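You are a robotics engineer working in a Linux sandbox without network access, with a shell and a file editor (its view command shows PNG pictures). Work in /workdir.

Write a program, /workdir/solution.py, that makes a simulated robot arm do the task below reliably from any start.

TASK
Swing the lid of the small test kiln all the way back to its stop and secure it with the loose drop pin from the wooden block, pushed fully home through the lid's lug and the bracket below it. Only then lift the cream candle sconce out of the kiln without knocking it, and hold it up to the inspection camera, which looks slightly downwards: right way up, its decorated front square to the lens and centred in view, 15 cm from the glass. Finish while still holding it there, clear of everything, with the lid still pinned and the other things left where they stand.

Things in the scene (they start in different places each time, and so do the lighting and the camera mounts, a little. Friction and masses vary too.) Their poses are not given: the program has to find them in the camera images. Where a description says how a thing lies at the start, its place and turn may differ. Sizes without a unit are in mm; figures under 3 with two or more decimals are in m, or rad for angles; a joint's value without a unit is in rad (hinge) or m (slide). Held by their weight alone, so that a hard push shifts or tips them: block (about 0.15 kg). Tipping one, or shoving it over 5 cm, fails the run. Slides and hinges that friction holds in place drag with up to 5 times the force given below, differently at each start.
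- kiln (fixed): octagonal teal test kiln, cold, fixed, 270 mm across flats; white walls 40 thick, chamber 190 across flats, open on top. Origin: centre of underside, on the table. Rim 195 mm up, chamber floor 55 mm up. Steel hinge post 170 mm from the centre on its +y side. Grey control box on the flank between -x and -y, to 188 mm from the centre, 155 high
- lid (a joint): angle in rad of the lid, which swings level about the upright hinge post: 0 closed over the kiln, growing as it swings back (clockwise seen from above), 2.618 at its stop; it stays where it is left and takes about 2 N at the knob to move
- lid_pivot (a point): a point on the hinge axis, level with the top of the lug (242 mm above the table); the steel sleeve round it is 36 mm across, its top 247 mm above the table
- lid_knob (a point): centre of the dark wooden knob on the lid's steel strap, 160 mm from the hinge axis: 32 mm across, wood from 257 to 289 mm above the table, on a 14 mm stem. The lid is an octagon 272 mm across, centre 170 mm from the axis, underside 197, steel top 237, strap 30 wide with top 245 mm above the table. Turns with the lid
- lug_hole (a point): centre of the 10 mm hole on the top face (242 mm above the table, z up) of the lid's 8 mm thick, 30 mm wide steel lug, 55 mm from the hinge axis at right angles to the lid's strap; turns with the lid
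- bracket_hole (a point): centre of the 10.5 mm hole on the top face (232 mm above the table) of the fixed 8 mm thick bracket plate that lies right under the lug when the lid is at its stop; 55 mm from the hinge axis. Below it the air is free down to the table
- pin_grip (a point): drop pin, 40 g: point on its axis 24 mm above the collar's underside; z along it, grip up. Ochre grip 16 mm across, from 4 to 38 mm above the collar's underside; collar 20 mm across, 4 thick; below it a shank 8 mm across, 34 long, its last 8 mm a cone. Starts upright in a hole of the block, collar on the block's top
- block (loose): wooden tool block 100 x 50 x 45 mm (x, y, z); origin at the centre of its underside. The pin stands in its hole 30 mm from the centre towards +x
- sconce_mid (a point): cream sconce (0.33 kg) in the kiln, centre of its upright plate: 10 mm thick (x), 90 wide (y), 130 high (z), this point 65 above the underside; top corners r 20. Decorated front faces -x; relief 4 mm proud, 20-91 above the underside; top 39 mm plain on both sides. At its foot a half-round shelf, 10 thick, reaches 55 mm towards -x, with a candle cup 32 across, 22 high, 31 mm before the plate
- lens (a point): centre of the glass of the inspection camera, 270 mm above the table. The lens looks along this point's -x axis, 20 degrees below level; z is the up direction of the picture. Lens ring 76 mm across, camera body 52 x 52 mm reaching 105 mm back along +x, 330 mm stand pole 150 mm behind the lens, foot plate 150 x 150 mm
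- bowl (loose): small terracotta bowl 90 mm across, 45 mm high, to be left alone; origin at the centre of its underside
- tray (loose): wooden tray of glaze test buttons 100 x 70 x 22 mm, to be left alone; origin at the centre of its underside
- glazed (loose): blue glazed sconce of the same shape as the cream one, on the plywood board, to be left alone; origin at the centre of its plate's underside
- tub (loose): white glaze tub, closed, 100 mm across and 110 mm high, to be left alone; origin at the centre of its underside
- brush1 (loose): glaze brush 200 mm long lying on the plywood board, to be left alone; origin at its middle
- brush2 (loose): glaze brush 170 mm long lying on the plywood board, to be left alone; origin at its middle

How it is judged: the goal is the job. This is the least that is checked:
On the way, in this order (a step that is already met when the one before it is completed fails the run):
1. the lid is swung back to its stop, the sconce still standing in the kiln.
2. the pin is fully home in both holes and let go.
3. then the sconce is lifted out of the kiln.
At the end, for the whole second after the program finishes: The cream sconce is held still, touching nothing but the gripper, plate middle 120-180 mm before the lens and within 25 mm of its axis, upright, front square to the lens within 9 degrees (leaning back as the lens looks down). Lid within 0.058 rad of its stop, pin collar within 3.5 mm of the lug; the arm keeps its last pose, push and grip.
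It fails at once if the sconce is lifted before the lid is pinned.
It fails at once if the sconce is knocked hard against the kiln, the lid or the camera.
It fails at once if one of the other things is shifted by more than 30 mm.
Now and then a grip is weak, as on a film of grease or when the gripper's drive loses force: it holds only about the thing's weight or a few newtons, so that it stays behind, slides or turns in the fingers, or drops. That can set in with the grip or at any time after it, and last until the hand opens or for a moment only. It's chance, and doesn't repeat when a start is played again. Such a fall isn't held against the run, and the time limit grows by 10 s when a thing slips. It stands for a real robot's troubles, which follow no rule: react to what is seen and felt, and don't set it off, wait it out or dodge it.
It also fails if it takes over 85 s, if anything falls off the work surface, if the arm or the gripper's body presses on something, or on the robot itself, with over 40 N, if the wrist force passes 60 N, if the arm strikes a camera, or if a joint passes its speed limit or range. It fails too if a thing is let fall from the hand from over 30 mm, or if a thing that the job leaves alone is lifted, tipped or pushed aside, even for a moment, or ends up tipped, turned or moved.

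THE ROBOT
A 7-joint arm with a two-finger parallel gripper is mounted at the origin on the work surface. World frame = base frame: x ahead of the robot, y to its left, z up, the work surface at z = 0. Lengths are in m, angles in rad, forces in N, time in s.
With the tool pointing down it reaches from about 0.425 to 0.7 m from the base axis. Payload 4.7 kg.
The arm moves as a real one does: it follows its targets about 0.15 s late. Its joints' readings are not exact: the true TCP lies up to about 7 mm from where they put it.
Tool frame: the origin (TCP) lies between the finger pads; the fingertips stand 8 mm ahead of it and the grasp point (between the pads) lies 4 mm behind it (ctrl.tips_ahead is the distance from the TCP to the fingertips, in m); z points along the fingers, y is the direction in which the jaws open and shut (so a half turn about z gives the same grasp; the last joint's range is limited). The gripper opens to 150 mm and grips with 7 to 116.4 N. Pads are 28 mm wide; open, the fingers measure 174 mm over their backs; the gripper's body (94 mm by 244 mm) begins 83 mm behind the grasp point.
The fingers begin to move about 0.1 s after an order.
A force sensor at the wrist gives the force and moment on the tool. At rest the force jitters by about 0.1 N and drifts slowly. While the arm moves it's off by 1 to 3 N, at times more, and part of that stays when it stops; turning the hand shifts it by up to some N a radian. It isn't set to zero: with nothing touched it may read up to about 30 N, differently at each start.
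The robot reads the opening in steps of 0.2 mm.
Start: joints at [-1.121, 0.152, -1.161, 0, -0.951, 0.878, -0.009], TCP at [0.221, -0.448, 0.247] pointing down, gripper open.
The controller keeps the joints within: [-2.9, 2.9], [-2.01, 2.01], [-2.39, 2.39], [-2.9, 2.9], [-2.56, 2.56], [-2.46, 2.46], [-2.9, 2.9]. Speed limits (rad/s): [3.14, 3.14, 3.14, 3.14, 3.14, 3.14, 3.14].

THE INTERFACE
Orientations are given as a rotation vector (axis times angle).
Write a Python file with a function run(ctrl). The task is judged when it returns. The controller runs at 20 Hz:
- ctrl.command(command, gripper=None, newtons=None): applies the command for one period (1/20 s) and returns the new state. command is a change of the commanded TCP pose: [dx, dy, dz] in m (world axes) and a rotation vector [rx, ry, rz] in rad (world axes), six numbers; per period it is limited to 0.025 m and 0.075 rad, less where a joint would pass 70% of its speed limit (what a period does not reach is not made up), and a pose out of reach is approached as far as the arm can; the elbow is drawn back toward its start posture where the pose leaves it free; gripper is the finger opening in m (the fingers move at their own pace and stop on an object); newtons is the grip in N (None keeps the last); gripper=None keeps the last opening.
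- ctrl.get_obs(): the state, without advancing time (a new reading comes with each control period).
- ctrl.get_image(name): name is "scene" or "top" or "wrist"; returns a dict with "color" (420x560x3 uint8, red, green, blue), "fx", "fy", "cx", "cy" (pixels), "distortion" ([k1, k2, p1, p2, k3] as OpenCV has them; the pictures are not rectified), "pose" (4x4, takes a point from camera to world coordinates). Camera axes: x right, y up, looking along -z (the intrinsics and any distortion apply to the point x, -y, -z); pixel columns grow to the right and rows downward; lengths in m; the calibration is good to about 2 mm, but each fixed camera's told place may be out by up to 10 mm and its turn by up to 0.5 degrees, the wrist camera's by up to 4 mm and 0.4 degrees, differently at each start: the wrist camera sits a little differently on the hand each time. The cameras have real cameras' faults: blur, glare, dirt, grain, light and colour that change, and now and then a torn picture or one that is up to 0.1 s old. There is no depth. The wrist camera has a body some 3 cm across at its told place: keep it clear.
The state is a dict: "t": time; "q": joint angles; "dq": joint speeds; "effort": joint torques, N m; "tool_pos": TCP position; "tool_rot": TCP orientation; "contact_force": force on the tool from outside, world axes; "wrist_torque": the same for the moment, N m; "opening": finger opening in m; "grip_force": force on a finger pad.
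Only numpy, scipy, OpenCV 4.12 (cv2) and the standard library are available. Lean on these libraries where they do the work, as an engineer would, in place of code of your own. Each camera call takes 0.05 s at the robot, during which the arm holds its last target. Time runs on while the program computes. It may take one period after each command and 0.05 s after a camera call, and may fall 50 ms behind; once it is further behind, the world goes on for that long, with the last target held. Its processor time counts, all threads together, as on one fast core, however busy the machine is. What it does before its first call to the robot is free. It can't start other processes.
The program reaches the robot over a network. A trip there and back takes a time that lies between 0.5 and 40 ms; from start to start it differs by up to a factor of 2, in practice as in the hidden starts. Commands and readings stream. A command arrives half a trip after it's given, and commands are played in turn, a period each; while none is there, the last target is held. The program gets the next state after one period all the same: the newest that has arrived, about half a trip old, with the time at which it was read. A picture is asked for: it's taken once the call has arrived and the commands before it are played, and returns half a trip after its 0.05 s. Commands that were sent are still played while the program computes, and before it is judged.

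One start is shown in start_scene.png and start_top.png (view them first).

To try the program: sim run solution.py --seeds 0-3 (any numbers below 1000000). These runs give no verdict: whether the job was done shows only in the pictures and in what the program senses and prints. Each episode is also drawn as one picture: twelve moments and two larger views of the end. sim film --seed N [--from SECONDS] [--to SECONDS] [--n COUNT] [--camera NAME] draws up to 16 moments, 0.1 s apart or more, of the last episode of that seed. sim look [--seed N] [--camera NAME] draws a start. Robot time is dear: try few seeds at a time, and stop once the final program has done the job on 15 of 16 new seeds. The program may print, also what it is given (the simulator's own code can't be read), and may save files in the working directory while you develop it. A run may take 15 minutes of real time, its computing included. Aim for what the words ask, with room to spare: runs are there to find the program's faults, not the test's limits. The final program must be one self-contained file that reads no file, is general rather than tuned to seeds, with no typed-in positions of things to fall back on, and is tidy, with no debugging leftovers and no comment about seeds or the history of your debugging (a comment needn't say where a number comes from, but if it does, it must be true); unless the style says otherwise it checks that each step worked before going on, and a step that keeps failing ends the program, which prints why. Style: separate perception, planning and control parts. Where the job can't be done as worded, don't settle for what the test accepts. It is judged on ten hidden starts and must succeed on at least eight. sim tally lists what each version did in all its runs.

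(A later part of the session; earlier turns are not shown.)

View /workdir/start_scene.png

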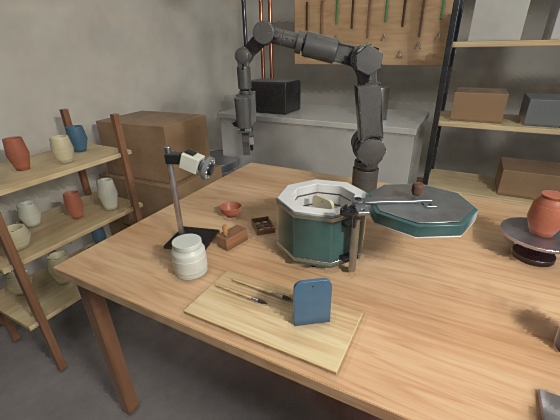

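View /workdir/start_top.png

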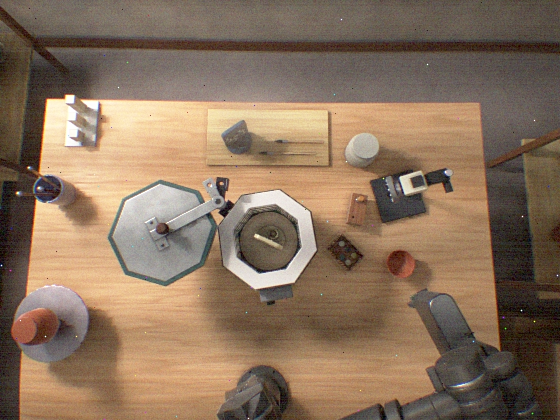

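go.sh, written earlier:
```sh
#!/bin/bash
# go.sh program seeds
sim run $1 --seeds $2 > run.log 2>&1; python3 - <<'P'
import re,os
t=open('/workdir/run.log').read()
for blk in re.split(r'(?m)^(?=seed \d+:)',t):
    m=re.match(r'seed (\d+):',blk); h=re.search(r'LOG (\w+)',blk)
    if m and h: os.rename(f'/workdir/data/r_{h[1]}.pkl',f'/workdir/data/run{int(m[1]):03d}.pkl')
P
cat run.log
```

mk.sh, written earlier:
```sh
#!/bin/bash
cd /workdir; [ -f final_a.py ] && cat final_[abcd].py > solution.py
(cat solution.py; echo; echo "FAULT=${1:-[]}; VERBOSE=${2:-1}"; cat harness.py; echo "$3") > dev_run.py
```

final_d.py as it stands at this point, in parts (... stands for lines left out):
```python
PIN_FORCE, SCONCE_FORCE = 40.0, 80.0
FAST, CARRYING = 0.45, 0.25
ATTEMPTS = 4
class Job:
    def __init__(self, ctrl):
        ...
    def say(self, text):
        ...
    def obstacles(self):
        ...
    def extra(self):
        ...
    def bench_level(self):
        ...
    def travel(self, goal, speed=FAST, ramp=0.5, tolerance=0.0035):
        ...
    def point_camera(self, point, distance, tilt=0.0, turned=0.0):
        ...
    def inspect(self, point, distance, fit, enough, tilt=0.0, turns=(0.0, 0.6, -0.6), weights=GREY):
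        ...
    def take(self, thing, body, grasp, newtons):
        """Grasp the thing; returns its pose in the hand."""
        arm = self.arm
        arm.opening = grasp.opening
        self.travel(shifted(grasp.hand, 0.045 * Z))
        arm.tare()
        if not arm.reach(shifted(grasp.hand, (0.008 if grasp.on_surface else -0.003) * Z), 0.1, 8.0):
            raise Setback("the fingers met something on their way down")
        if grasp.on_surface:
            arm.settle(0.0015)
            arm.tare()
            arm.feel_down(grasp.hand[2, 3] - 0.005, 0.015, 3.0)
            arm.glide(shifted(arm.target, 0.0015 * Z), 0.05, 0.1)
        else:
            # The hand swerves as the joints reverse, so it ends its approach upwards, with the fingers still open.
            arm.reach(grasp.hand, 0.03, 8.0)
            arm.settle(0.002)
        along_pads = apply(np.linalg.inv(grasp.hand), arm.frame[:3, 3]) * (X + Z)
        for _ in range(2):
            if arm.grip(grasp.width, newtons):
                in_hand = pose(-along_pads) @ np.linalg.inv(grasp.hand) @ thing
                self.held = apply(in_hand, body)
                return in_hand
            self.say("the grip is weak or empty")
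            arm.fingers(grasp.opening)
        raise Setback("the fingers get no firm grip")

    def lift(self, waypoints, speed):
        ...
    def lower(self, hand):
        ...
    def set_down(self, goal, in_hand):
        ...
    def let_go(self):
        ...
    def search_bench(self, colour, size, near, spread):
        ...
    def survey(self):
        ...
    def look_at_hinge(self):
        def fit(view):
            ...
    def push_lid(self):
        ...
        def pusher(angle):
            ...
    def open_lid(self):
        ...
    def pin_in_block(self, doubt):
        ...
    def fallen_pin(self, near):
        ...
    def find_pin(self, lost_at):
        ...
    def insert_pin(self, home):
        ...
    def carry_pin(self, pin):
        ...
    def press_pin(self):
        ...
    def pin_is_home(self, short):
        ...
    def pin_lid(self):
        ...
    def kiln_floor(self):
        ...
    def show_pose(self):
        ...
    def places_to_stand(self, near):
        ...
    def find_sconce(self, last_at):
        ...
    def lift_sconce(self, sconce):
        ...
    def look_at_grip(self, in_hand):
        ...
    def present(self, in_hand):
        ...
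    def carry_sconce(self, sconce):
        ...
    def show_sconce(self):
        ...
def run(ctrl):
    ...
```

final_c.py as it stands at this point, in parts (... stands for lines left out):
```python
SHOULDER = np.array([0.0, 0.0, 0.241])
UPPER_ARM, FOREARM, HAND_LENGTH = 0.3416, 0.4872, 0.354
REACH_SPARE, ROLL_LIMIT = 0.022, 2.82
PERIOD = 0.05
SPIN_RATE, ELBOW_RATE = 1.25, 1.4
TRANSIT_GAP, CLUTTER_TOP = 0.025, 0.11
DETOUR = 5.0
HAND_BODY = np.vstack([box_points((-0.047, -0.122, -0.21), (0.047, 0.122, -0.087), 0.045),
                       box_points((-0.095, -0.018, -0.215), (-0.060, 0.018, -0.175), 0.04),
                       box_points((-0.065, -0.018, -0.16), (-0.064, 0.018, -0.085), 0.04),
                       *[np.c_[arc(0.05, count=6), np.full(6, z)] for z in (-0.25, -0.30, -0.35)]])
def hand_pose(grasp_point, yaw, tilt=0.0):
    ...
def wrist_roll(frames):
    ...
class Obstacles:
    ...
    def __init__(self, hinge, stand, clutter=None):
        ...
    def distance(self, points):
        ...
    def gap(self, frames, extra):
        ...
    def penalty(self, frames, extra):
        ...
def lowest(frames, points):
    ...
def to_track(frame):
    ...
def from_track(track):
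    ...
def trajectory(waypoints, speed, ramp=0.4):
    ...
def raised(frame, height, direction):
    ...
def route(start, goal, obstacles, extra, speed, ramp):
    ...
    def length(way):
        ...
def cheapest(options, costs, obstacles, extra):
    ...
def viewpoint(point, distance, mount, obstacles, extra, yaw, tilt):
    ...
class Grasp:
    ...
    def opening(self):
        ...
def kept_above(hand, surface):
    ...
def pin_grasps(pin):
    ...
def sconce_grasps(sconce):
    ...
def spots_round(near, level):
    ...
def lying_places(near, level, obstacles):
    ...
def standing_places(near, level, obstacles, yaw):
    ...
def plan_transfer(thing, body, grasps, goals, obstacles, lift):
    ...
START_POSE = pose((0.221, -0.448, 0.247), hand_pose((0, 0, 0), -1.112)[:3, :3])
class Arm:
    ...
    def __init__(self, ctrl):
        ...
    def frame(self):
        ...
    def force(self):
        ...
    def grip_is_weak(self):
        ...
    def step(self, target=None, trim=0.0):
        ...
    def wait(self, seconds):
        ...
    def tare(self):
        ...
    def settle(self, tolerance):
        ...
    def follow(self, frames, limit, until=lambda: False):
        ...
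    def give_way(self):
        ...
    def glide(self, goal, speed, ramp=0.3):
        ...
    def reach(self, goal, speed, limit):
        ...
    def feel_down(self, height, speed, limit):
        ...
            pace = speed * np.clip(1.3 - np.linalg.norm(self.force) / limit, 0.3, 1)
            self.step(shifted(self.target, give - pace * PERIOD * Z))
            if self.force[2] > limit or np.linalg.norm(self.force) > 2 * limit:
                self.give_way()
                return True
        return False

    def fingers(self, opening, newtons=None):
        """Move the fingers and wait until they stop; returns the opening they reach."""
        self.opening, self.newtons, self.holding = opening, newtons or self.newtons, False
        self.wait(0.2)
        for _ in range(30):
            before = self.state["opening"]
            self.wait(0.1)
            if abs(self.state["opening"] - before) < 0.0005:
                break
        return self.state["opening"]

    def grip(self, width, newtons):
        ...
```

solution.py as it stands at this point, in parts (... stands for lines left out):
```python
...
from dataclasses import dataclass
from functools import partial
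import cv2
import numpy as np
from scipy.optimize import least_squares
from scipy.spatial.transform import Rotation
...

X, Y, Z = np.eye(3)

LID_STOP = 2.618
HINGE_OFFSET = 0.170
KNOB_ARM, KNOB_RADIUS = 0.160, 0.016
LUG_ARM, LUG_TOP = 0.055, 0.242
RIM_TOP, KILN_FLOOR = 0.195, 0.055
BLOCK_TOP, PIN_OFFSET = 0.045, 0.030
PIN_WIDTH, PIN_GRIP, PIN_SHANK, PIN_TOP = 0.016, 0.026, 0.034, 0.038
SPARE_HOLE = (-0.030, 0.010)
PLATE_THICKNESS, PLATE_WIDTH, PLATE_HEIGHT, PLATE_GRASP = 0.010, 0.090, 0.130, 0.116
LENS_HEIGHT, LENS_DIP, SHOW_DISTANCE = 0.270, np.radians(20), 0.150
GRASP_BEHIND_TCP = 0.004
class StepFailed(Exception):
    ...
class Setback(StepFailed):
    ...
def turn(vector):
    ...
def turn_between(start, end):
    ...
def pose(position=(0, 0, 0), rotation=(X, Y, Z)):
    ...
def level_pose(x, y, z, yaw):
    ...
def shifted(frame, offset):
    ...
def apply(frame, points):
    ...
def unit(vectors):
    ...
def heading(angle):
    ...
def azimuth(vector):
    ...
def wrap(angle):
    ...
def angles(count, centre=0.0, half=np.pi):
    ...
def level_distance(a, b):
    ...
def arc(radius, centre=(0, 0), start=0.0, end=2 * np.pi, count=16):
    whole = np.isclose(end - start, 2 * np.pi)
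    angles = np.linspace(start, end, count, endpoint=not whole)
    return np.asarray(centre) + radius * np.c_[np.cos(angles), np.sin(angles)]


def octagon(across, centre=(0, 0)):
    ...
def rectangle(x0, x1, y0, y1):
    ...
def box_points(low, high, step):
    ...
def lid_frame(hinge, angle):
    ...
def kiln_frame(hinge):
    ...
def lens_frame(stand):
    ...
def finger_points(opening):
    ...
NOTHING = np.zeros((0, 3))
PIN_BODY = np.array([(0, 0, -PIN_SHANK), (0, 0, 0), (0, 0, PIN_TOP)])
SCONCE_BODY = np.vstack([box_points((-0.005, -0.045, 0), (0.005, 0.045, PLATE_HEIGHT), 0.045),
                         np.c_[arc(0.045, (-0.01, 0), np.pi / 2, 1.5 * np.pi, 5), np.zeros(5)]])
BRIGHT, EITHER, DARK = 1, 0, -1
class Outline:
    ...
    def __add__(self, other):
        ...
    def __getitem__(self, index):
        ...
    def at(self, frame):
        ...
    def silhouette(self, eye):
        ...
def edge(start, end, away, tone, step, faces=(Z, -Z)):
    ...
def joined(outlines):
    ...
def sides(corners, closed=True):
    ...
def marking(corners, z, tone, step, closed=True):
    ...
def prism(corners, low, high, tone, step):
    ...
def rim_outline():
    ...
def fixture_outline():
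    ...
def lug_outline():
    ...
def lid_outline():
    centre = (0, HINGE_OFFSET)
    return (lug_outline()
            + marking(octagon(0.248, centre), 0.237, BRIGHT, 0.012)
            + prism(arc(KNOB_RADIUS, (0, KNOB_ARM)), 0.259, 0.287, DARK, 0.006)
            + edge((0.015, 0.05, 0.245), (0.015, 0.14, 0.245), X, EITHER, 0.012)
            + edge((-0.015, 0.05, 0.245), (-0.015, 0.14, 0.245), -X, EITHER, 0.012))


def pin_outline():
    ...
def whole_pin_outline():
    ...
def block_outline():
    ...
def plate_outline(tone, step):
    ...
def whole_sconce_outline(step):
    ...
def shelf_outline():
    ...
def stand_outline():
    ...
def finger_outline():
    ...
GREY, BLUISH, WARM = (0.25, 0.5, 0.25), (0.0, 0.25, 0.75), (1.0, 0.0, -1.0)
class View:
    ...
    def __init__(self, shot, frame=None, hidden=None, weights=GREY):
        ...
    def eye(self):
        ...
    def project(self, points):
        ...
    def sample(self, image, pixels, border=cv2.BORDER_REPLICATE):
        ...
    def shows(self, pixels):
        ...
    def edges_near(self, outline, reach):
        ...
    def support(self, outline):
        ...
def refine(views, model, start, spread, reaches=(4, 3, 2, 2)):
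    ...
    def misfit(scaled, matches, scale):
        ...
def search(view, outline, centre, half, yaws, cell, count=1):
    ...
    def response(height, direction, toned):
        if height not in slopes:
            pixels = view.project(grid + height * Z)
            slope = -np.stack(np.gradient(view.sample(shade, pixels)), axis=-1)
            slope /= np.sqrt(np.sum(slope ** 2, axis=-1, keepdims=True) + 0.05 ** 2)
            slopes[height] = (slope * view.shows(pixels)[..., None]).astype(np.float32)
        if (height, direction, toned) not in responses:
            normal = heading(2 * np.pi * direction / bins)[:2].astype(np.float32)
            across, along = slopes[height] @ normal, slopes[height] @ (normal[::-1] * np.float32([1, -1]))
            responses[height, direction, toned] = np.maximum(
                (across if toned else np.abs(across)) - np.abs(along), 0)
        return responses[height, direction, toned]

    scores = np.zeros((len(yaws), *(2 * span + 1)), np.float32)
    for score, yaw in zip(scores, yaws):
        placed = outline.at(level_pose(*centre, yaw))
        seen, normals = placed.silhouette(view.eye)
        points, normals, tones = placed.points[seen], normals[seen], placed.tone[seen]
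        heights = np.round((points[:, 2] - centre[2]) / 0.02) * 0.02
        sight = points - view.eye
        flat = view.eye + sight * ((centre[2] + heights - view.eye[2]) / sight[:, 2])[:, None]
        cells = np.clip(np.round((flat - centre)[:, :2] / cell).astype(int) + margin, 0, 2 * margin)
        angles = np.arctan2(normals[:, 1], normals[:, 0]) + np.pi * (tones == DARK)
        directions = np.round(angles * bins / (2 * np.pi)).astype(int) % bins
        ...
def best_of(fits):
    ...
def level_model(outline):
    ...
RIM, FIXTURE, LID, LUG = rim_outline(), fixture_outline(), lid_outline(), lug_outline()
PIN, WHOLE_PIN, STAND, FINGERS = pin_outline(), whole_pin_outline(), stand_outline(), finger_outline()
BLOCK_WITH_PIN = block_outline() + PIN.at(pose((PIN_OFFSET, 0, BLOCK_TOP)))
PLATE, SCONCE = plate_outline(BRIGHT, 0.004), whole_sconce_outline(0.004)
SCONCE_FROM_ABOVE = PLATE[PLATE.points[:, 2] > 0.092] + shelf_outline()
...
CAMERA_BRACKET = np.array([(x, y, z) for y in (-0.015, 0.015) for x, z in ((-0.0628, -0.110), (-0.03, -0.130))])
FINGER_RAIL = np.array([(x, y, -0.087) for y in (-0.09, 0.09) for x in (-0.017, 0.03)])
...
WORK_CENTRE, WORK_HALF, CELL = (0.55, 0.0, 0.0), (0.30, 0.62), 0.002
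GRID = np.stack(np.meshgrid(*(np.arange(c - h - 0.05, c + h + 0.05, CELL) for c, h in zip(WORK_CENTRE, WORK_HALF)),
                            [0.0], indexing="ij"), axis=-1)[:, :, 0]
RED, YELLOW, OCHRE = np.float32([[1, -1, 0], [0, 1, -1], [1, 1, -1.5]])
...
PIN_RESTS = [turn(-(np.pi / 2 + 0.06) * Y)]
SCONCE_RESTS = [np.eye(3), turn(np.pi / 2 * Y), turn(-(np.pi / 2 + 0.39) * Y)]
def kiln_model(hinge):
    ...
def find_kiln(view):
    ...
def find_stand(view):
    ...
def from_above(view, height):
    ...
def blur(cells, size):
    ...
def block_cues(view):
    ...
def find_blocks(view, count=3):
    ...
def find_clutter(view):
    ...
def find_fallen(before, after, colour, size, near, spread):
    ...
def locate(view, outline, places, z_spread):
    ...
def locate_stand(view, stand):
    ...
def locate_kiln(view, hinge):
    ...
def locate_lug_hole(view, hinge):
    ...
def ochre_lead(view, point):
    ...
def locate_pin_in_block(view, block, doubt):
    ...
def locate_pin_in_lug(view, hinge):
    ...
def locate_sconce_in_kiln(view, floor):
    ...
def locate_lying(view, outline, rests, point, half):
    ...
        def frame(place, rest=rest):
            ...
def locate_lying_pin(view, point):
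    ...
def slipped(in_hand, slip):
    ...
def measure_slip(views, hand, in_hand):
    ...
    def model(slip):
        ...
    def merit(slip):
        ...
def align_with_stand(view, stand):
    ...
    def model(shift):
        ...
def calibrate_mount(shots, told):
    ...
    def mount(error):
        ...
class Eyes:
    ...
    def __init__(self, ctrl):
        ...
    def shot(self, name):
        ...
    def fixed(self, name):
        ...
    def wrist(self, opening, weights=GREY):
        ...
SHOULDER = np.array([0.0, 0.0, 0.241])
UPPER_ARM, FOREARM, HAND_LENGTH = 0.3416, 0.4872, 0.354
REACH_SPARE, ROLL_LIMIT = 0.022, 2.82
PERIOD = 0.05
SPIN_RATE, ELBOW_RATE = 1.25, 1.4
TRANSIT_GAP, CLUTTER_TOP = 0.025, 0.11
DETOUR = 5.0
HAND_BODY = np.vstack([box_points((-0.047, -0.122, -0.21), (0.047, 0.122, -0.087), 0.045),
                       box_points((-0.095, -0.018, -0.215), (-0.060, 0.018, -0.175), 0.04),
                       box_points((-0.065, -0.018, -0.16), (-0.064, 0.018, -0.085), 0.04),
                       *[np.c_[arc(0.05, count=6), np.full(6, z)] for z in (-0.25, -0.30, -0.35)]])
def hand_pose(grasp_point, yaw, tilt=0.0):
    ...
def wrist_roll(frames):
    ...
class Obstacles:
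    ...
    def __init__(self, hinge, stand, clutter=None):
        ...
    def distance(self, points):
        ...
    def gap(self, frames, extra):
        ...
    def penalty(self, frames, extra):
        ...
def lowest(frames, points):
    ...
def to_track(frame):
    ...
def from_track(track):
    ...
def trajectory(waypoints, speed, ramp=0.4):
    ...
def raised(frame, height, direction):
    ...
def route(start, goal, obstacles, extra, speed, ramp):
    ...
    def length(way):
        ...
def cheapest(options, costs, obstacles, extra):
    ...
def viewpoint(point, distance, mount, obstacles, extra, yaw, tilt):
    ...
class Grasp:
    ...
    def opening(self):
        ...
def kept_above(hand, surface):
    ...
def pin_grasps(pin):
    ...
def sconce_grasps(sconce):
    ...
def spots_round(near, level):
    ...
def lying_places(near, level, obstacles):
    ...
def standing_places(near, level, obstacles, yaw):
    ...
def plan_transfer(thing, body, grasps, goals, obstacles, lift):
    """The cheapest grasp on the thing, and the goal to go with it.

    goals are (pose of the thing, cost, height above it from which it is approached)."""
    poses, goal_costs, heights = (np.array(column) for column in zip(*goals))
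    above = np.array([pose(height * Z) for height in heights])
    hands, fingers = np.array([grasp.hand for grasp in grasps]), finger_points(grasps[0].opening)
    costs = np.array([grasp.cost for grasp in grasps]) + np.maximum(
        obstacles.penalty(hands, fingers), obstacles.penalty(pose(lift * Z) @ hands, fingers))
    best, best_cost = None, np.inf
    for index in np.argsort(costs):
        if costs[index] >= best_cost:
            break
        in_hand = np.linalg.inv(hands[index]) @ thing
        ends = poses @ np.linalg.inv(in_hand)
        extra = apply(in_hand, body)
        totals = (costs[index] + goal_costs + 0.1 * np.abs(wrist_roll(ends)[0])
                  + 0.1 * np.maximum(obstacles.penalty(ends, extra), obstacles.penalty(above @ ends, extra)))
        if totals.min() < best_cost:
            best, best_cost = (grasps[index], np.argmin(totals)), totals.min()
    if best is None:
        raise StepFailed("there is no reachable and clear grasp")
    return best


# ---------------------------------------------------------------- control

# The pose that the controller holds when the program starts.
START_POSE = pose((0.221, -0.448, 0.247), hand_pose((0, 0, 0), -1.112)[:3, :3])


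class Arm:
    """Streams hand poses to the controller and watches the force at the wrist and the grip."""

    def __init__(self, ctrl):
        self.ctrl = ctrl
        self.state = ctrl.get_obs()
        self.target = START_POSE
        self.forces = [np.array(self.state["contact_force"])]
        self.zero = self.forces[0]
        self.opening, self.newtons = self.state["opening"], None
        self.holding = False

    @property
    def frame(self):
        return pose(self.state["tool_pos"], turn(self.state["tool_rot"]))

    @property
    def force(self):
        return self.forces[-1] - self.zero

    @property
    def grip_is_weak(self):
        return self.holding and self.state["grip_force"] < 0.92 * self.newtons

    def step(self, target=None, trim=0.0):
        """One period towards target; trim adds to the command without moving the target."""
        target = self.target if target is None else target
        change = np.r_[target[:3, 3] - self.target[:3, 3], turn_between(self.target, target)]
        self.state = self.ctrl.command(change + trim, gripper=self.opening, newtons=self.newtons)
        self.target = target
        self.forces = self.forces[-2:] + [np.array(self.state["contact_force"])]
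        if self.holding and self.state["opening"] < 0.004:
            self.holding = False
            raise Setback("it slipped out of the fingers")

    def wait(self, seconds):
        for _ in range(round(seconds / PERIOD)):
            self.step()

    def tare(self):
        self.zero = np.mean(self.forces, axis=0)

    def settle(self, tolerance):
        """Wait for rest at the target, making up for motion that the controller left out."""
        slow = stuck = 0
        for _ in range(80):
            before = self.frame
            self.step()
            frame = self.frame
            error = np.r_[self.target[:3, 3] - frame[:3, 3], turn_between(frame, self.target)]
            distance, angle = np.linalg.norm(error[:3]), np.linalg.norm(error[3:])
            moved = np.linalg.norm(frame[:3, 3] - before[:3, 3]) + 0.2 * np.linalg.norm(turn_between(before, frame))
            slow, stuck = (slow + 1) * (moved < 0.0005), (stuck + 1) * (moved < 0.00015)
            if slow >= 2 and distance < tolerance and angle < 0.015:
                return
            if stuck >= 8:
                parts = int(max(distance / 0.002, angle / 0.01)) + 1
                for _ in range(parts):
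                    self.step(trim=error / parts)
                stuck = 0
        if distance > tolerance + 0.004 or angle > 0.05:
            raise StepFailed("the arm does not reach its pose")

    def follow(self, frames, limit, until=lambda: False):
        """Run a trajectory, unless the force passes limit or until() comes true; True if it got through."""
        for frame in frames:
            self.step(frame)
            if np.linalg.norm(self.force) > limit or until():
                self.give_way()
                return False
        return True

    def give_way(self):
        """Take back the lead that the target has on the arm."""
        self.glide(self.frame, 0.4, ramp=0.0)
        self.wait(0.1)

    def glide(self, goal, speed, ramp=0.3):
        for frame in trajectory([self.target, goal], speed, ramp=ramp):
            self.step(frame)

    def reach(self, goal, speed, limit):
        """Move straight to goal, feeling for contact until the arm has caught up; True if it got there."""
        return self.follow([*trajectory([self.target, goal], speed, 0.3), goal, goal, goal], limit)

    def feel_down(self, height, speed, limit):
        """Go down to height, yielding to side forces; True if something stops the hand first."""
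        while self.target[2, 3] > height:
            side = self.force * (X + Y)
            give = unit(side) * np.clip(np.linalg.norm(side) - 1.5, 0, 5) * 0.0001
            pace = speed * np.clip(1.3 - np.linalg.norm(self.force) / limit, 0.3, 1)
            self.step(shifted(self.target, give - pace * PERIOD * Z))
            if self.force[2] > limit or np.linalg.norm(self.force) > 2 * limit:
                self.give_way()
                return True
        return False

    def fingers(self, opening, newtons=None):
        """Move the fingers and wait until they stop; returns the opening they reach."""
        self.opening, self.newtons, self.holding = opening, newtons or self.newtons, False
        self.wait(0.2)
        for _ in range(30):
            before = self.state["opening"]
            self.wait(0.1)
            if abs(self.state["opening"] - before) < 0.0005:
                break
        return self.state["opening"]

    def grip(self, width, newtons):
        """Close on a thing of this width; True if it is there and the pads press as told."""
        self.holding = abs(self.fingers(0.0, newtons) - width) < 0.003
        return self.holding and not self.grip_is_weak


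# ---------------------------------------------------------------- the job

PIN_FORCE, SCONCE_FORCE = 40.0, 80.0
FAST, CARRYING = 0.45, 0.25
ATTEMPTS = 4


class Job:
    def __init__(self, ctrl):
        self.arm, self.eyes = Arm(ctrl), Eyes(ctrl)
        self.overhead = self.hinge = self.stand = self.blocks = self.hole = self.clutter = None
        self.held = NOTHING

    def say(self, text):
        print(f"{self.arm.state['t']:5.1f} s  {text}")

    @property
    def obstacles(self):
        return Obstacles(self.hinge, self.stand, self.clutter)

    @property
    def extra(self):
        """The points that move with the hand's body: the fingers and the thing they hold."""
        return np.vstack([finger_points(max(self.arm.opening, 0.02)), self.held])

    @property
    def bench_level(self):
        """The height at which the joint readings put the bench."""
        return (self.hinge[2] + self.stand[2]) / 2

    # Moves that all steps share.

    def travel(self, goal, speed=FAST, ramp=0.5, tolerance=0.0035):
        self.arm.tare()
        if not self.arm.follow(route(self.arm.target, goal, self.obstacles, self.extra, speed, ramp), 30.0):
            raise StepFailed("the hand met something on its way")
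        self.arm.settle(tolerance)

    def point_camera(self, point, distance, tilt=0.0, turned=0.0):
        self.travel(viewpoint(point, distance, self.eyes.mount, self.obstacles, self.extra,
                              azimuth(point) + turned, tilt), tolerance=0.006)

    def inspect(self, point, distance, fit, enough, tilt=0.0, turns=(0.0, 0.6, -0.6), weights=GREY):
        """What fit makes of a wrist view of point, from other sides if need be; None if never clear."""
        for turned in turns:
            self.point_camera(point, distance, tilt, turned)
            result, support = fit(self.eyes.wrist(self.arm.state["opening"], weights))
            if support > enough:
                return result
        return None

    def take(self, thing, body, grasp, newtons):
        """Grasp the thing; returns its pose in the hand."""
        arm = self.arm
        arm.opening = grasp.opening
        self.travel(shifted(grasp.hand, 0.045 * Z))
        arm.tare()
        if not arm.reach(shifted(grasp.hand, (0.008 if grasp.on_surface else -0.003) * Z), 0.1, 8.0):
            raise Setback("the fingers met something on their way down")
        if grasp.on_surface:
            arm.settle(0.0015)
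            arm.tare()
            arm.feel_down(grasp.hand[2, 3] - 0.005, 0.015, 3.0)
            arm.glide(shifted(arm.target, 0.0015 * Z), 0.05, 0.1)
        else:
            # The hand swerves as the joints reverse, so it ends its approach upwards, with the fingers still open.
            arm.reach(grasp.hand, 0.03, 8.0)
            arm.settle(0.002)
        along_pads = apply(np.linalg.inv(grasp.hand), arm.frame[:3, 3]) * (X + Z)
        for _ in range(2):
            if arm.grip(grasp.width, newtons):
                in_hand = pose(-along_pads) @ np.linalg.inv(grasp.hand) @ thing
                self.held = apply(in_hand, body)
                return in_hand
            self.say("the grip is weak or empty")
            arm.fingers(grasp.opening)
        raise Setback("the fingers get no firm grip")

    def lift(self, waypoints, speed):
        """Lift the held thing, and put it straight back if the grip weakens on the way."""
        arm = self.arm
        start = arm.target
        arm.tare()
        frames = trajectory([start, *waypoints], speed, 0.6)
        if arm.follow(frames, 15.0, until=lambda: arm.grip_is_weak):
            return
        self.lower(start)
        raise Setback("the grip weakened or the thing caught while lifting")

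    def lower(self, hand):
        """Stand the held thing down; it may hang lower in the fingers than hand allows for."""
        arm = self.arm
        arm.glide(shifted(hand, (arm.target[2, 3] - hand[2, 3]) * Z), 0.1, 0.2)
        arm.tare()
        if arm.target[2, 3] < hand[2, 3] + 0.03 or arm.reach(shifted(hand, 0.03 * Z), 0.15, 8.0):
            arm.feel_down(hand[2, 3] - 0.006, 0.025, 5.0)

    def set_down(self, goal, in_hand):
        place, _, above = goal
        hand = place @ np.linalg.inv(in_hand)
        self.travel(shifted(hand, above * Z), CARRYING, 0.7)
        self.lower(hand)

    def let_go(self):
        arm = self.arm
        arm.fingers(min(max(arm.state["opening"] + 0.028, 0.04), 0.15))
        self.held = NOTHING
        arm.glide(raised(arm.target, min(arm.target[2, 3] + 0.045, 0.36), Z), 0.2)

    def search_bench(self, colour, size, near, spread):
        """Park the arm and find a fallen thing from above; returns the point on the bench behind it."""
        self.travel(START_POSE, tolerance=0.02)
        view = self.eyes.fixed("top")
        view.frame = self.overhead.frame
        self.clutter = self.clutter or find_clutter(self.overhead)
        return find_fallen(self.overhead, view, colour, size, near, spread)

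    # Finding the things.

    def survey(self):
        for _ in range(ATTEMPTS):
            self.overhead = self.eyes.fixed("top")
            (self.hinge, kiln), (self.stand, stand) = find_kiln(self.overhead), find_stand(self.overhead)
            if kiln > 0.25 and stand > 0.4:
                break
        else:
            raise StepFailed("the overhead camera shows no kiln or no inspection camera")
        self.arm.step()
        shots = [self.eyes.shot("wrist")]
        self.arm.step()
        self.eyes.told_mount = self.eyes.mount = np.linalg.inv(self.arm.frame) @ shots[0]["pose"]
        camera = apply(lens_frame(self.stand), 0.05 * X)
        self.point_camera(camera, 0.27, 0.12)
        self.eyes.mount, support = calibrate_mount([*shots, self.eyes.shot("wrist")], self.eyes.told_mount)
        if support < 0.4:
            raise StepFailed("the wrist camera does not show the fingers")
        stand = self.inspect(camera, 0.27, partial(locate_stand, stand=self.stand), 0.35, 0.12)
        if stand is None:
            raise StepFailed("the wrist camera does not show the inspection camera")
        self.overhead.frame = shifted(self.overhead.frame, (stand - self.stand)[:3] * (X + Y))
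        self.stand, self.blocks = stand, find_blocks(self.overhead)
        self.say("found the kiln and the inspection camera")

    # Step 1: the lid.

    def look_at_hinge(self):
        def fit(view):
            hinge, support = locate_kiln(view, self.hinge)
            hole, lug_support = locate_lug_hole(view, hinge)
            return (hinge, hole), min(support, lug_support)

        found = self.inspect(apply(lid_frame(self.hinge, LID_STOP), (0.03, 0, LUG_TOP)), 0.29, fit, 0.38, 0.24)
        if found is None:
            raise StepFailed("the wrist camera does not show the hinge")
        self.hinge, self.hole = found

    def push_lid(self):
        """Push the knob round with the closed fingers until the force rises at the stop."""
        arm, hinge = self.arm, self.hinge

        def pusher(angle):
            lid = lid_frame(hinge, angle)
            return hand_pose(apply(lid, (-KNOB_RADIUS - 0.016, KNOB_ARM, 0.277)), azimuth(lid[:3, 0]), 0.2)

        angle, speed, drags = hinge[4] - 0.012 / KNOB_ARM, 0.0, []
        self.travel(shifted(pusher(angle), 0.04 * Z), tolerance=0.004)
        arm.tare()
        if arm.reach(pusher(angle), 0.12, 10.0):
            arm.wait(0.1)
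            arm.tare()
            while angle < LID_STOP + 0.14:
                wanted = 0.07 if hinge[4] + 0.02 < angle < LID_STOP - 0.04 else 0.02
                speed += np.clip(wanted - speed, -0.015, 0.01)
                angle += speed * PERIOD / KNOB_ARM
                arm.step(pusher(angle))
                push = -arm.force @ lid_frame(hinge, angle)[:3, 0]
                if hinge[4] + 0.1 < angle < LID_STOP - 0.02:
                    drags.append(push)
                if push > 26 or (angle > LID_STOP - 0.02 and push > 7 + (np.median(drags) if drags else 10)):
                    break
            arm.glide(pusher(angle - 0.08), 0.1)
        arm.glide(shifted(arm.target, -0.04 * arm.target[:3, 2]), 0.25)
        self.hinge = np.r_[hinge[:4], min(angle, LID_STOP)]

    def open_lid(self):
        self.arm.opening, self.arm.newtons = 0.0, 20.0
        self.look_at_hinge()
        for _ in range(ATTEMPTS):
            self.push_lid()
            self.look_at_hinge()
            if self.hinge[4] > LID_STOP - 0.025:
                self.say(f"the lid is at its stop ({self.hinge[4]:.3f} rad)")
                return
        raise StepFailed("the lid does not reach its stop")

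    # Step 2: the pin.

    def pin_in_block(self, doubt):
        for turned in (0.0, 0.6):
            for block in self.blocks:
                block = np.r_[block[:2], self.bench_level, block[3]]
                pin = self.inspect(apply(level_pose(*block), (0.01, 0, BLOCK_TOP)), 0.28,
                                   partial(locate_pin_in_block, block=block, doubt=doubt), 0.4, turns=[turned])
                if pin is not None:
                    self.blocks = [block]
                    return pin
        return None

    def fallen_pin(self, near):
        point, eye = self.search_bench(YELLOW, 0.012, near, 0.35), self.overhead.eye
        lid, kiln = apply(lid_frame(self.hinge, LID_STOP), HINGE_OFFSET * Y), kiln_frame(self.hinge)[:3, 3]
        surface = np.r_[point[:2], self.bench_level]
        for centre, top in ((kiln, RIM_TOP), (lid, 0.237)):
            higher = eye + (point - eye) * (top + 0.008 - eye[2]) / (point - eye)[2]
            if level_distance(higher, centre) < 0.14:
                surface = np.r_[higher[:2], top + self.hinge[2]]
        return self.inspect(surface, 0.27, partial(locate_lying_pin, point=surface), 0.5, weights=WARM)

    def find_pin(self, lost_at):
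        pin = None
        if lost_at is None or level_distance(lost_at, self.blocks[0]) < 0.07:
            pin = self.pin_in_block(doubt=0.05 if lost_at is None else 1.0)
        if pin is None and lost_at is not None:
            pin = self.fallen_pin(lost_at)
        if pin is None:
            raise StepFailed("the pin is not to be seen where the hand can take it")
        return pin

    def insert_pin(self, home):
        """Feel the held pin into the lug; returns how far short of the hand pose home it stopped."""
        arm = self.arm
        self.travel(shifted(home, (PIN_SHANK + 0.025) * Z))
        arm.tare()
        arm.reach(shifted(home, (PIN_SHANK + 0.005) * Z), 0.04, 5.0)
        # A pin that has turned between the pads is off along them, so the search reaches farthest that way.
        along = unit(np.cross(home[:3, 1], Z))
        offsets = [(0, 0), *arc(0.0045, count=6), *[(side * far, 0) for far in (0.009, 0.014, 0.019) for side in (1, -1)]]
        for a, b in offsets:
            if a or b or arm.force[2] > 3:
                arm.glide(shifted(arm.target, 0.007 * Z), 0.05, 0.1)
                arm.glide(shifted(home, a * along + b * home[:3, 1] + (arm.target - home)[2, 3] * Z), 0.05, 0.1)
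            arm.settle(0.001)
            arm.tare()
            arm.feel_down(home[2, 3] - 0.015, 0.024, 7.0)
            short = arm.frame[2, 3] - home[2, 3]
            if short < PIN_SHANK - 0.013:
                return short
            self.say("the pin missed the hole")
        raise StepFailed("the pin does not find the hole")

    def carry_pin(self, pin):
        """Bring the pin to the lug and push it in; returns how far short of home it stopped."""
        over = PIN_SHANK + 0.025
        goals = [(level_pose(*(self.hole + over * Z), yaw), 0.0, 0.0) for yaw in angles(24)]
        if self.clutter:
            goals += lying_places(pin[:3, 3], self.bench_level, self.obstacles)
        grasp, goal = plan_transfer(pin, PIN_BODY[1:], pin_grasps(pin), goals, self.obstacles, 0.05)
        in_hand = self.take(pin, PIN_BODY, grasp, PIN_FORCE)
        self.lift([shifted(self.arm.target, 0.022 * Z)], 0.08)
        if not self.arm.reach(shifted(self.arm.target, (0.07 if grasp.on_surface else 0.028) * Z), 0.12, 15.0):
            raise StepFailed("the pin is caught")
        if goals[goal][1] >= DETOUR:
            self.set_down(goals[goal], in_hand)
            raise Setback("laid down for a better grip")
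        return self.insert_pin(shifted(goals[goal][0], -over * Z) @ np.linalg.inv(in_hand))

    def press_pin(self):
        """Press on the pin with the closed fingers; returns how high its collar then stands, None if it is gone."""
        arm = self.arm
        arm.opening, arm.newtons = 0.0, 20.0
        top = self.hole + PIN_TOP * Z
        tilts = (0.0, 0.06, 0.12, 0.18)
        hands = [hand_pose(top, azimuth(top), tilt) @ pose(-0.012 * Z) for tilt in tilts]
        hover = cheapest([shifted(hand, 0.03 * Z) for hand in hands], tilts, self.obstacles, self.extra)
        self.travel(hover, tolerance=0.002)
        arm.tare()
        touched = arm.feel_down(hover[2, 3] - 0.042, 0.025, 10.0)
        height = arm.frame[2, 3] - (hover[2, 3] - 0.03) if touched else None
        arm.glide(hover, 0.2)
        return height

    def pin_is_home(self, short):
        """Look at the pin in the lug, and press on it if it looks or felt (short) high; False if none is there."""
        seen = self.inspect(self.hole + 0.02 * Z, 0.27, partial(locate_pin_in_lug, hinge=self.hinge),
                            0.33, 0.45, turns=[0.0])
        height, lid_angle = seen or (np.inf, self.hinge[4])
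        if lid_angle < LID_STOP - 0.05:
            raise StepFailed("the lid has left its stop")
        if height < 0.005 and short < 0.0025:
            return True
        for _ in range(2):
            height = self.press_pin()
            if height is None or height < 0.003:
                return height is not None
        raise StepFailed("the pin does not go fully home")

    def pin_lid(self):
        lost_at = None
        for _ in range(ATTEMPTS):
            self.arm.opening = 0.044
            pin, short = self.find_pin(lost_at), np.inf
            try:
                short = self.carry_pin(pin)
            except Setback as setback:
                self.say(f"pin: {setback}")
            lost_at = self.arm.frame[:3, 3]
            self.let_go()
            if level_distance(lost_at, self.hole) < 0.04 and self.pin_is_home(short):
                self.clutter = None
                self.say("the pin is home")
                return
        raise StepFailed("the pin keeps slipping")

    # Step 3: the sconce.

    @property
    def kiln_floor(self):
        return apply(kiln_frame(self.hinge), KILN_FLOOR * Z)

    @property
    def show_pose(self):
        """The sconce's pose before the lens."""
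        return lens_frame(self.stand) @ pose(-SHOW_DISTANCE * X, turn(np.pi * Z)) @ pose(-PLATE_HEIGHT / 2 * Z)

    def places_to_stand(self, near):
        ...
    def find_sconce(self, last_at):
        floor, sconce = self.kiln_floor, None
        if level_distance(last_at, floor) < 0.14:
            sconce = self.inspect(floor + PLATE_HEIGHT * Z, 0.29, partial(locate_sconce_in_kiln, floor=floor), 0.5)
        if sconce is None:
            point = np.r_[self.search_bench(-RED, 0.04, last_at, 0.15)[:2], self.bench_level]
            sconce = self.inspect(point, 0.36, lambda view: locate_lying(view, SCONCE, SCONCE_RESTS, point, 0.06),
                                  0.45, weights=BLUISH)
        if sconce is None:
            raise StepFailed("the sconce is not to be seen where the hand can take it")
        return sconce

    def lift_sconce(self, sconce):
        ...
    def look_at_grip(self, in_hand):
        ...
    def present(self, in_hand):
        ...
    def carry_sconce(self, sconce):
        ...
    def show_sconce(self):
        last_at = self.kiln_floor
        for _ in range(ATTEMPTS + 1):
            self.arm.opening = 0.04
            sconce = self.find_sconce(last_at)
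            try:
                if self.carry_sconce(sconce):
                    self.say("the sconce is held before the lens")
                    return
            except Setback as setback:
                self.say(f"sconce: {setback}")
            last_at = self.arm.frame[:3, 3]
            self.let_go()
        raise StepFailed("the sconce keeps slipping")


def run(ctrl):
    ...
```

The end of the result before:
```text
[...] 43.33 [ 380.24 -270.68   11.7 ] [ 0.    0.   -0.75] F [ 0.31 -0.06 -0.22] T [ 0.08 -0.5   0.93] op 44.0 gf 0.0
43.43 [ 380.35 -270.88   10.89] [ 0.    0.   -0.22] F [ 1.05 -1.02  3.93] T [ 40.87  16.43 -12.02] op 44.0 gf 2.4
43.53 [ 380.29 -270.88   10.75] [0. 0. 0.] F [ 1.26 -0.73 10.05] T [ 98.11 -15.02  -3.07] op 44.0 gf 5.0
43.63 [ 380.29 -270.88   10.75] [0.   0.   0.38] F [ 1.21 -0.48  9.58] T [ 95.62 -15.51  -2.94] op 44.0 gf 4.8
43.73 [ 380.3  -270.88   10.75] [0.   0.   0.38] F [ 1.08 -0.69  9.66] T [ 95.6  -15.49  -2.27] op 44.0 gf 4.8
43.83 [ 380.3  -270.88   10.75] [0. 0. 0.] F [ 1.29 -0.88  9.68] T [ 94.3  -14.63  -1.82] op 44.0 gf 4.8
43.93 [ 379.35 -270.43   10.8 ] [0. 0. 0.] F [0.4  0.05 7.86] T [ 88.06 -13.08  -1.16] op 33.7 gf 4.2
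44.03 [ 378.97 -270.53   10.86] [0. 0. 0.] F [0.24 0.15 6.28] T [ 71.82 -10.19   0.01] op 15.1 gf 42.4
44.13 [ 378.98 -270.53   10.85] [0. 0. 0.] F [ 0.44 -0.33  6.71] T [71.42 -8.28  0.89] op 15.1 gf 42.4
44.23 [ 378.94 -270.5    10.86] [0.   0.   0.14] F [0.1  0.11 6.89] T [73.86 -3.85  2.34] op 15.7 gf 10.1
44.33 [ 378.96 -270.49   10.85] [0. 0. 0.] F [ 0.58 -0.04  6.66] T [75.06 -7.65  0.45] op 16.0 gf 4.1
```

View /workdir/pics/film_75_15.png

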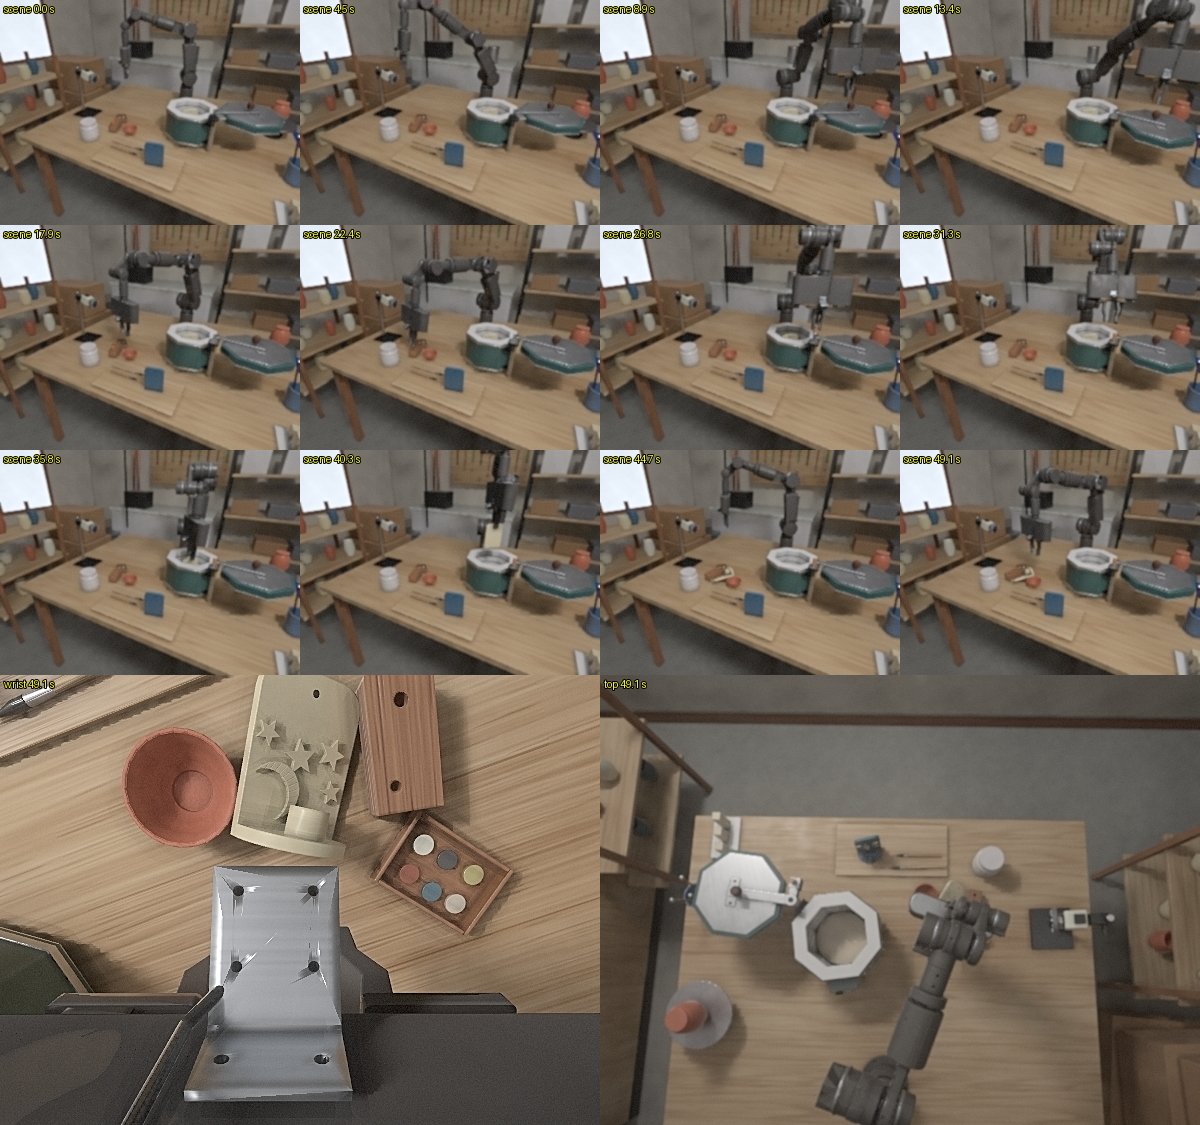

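```bash
cd /workdir && python3 - <<'E'
c=open('final_c.py').read(); d=open('final_d.py').read()
def rep(s,a,c):
    assert s.count(a)==1,a
    return s.replace(a,c)
d=rep(d,"            arm.glide(shifted(arm.target, 0.0015 * Z), 0.05, 0.1)\n","            arm.ease_off()\n")
c=rep(c,"    def fingers(self",'''    def ease_off(self):
        """Rise slowly until the hand no longer presses on what is below it."""
        for _ in range(25):
            if self.force[2] < 1.5:
                break
            self.step(shifted(self.target, 0.0004 * Z))

    def fingers(self''')
open('final_c.py','w').write(c); open('final_d.py','w').write(d)
E
./mk.sh "[]" 1 "
_pr=Job.present; _n=[0]
def _p(s,ih):
    if _n[0]: return _pr(s,ih)
    _n[0]=1; s.travel(shifted(s.show_pose@np.linalg.inv(ih),(-0.13,0.17,-0.03)),CARRYING,.7); s.arm.fingers(.04); raise Setback('test drop')
Job.present=_p"; ./go.sh dev_run.py 15
```

```text
seed 15: ran (57.54 s, 1.91 s of it while the program computed)
  peaks (forces smoothed over 0.04 s; joint_speed as a share of its limit): {'wrist_N': 16.0, 'joint_speed': 0.49}
  printed:
            [3.8 locate_stand [ 0.5296 -0.4829 -0.0002 -1.5459] 0.51]
      3.8 s  found the kiln and the inspection camera
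            [6.9 locate_kiln [ 0.582   0.2919 -0.0001 -0.6499  1.998 ] 0.65]
            [14.6 locate_kiln [ 0.5822  0.2918 -0.0015 -0.6489  2.6163] 0.62]
     14.6 s  the lid is at its stop (2.616 rad)
            [17.1 locate_pin_in_block [ 0.646  -0.2774  0.044   0.      1.    ] 0.69]
            [28.6 insert_pin 0.0009413819544510371]
            [31.3 locate_pin_in_lug [-0.0022  2.6208] 0.58]
     31.3 s  the pin is home
            [32.9 locate_sconce_in_kiln [0.4905 0.1496 0.0544 0.5959 1.    ] 0.86]
     42.6 s  sconce: test drop
            [45.4 search_bench [ 0.416 -0.21   0.01 ]]
            [47.3 locate_lying [ 0.3976 -0.192   0.0017  1.4934  0.9999] 0.84]
            [55.5 measure_slip [-0.0012  0.005 ] 0.58]
            [55.9 measure_slip [-0.0013  0.0001] 0.61]
     56.0 s  the sconce is held before the lens
    LOG 16e29c t=56.2
seed 15 drawn, picture: /workdir/pics/film_77_15.png
1 run
```

```bash
cd /workdir && ./mk.sh "[]" 1 "
_pr=Job.present; _n=[0]
def _p(s,ih):
    if _n[0]: return _pr(s,ih)
    _n[0]=1; s.travel(shifted(level_pose(0.45,-0.12,0.10,0.0+np.pi)@pose(rotation=turn(0.65*Y))@np.linalg.inv(ih),(0,0,0)),CARRYING,.7); s.arm.fingers(.06); raise Setback('test drop')
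Job.present=_p"; ./go.sh dev_run.py 15
```

```text
seed 15: ran (62.94 s, 2.16 s of it while the program computed)
  peaks (forces smoothed over 0.04 s; joint_speed as a share of its limit): {'wrist_N': 16.15, 'joint_speed': 0.67}
  printed:
            [3.8 locate_stand [ 0.5295 -0.4829 -0.0003 -1.5445] 0.50]
      3.8 s  found the kiln and the inspection camera
            [6.9 locate_kiln [ 0.5821  0.292  -0.0001 -0.6497  1.998 ] 0.65]
            [14.6 locate_kiln [ 0.5823  0.2918 -0.0014 -0.649   2.6158] 0.62]
     14.6 s  the lid is at its stop (2.616 rad)
            [17.1 locate_pin_in_block [ 0.6461 -0.2775  0.044   0.      1.    ] 0.70]
            [28.6 insert_pin 0.0009419316641156028]
            [31.4 locate_pin_in_lug [-0.0024  2.6205] 0.57]
     31.4 s  the pin is home
            [32.9 locate_sconce_in_kiln [0.4906 0.1496 0.0544 0.5952 1.    ] 0.86]
     43.9 s  sconce: test drop
            [48.0 search_bench [ 0.454 -0.112  0.01 ]]
            [50.3 locate_lying [ 0.4363 -0.1329  0.     -2.8962  0.9999] 0.76]
            [60.7 measure_slip [-0.0043  0.0219] 0.68]
            [61.2 measure_slip [-0.0039  0.014 ] 0.69]
     61.4 s  the sconce is held before the lens
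    LOG 16e29c t=61.6
seed 15 drawn, picture: /workdir/pics/film_78_15.png
1 run
```

```bash
cd /workdir && ./mk.sh "[]" 1 "
_pr=Job.present; _n=[0]
def _p(s,ih):
    if _n[0]: return _pr(s,ih)
    _n[0]=1; s.travel(level_pose(0.42,-0.08,0.13,-np.pi/2)@pose(rotation=turn(1.1*Y))@np.linalg.inv(ih),CARRYING,.7); s.arm.fingers(.13); raise Setback('test drop')
Job.present=_p"; ./go.sh dev_run.py 15
```

```text
seed 15: stopped at 85.00 s: out of time (85.0 s, 2.77 s of it while the program computed)
  peaks (forces smoothed over 0.04 s; joint_speed as a share of its limit): {'wrist_N': 17.9, 'joint_speed': 0.49}
  printed:
            [3.9 locate_stand [ 0.5296 -0.483  -0.0002 -1.5447] 0.50]
      3.9 s  found the kiln and the inspection camera
            [7.0 locate_kiln [ 0.5821  0.292  -0.0003 -0.6497  1.9973] 0.65]
            [14.7 locate_kiln [ 0.5823  0.2918 -0.0012 -0.6489  2.6162] 0.62]
     14.7 s  the lid is at its stop (2.616 rad)
            [17.2 locate_pin_in_block [ 0.6461 -0.2776  0.0442  0.      1.    ] 0.72]
            [28.7 insert_pin 0.0008602886492036776]
            [31.5 locate_pin_in_lug [-0.0028  2.6203] 0.57]
     31.5 s  the pin is home
            [33.1 locate_sconce_in_kiln [0.4907 0.1496 0.0546 0.5948 1.    ] 0.86]
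     44.3 s  sconce: test drop
            [48.3 search_bench [ 0.484 -0.202  0.01 ]]
            [50.3 locate_lying [ 0.4334 -0.123   0.004   2.9485 -0.0021] 0.95]
     59.4 s  standing the sconce down for a new grip
            [69.6 search_bench [ 0.426 -0.136  0.01 ]]
            [71.5 locate_lying [ 0.4304 -0.1117  0.0004  1.5978  0.9999] 0.87]
     76.5 s  sconce: the grip weakened or the thing caught while lifting
            [79.5 search_bench [ 0.422 -0.134  0.01 ]]
            [81.5 locate_lying [ 0.4306 -0.1118 -0.0001  1.5956  0.9999] 0.85]
seed 15 drawn, picture: /workdir/pics/film_79_15.png
1 run
```

```bash
cd /workdir && python3 - <<'E'
d=open('final_d.py').read()
def rep(s,a,c):
    assert s.count(a)==1,a
    return s.replace(a,c)
i=d.index("    def fallen_pin"); j=d.index("    def insert_pin")
d=d[:i]+'''    def where_pin_fell(self, near):
        """The point on the bench, the kiln's rim or the lid where the overhead camera shows the pin."""
        point, eye = self.search_bench(YELLOW, 0.012, near, 0.35), self.overhead.eye
        lid = apply(lid_frame(self.hinge, LID_STOP), HINGE_OFFSET * Y)
        for centre, top in ((lid, LID_TOP), (self.kiln_floor, RIM_TOP)):
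            higher = eye + (point - eye) * (top + 0.008 - eye[2]) / (point - eye)[2]
            if level_distance(higher, centre) < 0.14:
                return np.r_[higher[:2], top + self.hinge[2]]
        return self.on_bench(point)

    def find_pin(self, lost_at):
        """The pin's pose; lost_at is where the hand last had it, if it ever did."""
        pin = None
        if lost_at is None or level_distance(lost_at, self.blocks[0]) < 0.07:
            pin = self.pin_in_block(doubt=0.05 if lost_at is None else 1.0)
        if pin is None and lost_at is not None:
            point = self.on_bench(lost_at) if lost_at[2] < 0.03 else self.where_pin_fell(lost_at)
            pin = self.inspect(point, 0.27, partial(locate_lying_pin, point=point), 0.5, weights=WARM)
        if pin is None:
            raise StepFailed("the pin is not to be seen where the hand can take it")
        return pin

'''+d[j:]
d=rep(d,'''            point = np.r_[self.search_bench(-RED, 0.04, last_at, 0.15)[:2], self.bench_level]
''','''            stood_on_bench = last_at[2] < PLATE_HEIGHT + 0.01
            point = self.on_bench(last_at if stood_on_bench else self.search_bench(-RED, 0.04, last_at, 0.15))
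''')
d=rep(d,"block = np.r_[block[:2], self.bench_level, block[3]]","block = np.r_[self.on_bench(block), block[3]]")
d=rep(d,'''    @property
    def kiln_floor(self):
        return apply(kiln_frame(self.hinge), KILN_FLOOR * Z)

''','')
d=rep(d,'''    # Moves that all steps share.
''','''    @property
    def kiln_floor(self):
        return apply(kiln_frame(self.hinge), KILN_FLOOR * Z)

    def on_bench(self, point):
        return np.r_[point[:2], self.bench_level]

    # Moves that all steps share.
''')
d=rep(d,"        last_at = self.kiln_floor\n","        last_at = self.kiln_floor + PLATE_HEIGHT * Z\n")
d=rep(d,'''        offsets = [(0, 0), *arc(0.0045, count=6), *[(side * far, 0) for far in (0.009, 0.014, 0.019) for side in (1, -1)]]
        for a, b in offsets:''','''        farther = [(side * far, 0) for far in (0.009, 0.014, 0.019) for side in (1, -1)]
        for a, b in [(0, 0), *arc(0.0045, count=6), *farther]:''')
open('final_d.py','w').write(d)
a=open('final_a.py').read()
a=rep(a,"RIM_TOP, KILN_FLOOR = 0.195, 0.055","LID_TOP, RIM_TOP, KILN_FLOOR = 0.237, 0.195, 0.055")
a=rep(a,"centre), 0.237, BRIGHT","centre), LID_TOP, BRIGHT")
a=rep(a,'''    angles = np.linspace(start, end, count, endpoint=not whole)
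    return np.asarray(centre) + radius * np.c_[np.cos(angles), np.sin(angles)]''','''    steps = np.linspace(start, end, count, endpoint=not whole)
    return np.asarray(centre) + radius * np.c_[np.cos(steps), np.sin(steps)]''')
a=rep(a,'''        angles = np.arctan2(normals[:, 1], normals[:, 0]) + np.pi * (tones == DARK)
        directions = np.round(angles *''','''        bearings = np.arctan2(normals[:, 1], normals[:, 0]) + np.pi * (tones == DARK)
        directions = np.round(bearings *''')
open('final_a.py','w').write(a)
E
./mk.sh; awk 'length>120{print FILENAME": "FNR": "length}' solution.py; python3 -m pyflakes solution.py 2>&1 | head; python3 - <<'E'
import ast,re
s=open('/workdir/solution.py').read(); t=ast.parse(s)
names={n.name for n in ast.walk(t) if isinstance(n,(ast.FunctionDef,ast.ClassDef))}|{x.id for n in t.body if isinstance(n,ast.Assign) for g in n.targets for x in ast.walk(g) if isinstance(x,ast.Name)}
print([n for n in names if len(re.findall(r'\b'+n+r'\b',s))<2])
E
grep -n "#" solution.py | grep -v -- "-----"; grep -n "START_POSE\|WORK_CENTRE" solution.py
```

```text
['__getitem__', '__add__', 'run']
312:# Colour weights: for most things, for the cream sconce on the bench and for the ochre pin on it.
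477:# Parts of the hand that hide some of the wrist picture, in the tool frame.
481:# The part of the bench within the arm's reach, and a grid of cells over it.
487:# Ways to lie on a level surface, as turns from upright.
1012:# The pose that the controller holds when the program starts.
1174:    # Moves that all steps share.
1209:            # The hand swerves as the joints reverse, so it ends its approach upwards, with the fingers still open.
1261:    # Finding the things.
1287:    # Step 1: the lid.
1339:    # Step 2: the pin.
1380:        # A pin that has turned between the pads is off along them, so the search reaches farthest that way.
1459:    # Step 3: the sconce.
482:WORK_CENTRE, WORK_HALF, CELL = (0.55, 0.0, 0.0), (0.30, 0.62), 0.002
483:GRID = np.stack(np.meshgrid(*(np.arange(c - h - 0.05, c + h + 0.05, CELL) for c, h in zip(WORK_CENTRE, WORK_HALF)),
499:    place = search(view, RIM, WORK_CENTRE, WORK_HALF, angles(9, 0, np.pi / 9), 0.006)[0]
513:    places = search(view, STAND, WORK_CENTRE, WORK_HALF, angles(48), 0.006, 2)
1013:START_POSE = pose((0.221, -0.448, 0.247), hand_pose((0, 0, 0), -1.112)[:3, :3])
1022:        self.target = START_POSE
1255:        self.travel(START_POSE, tolerance=0.02)
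```

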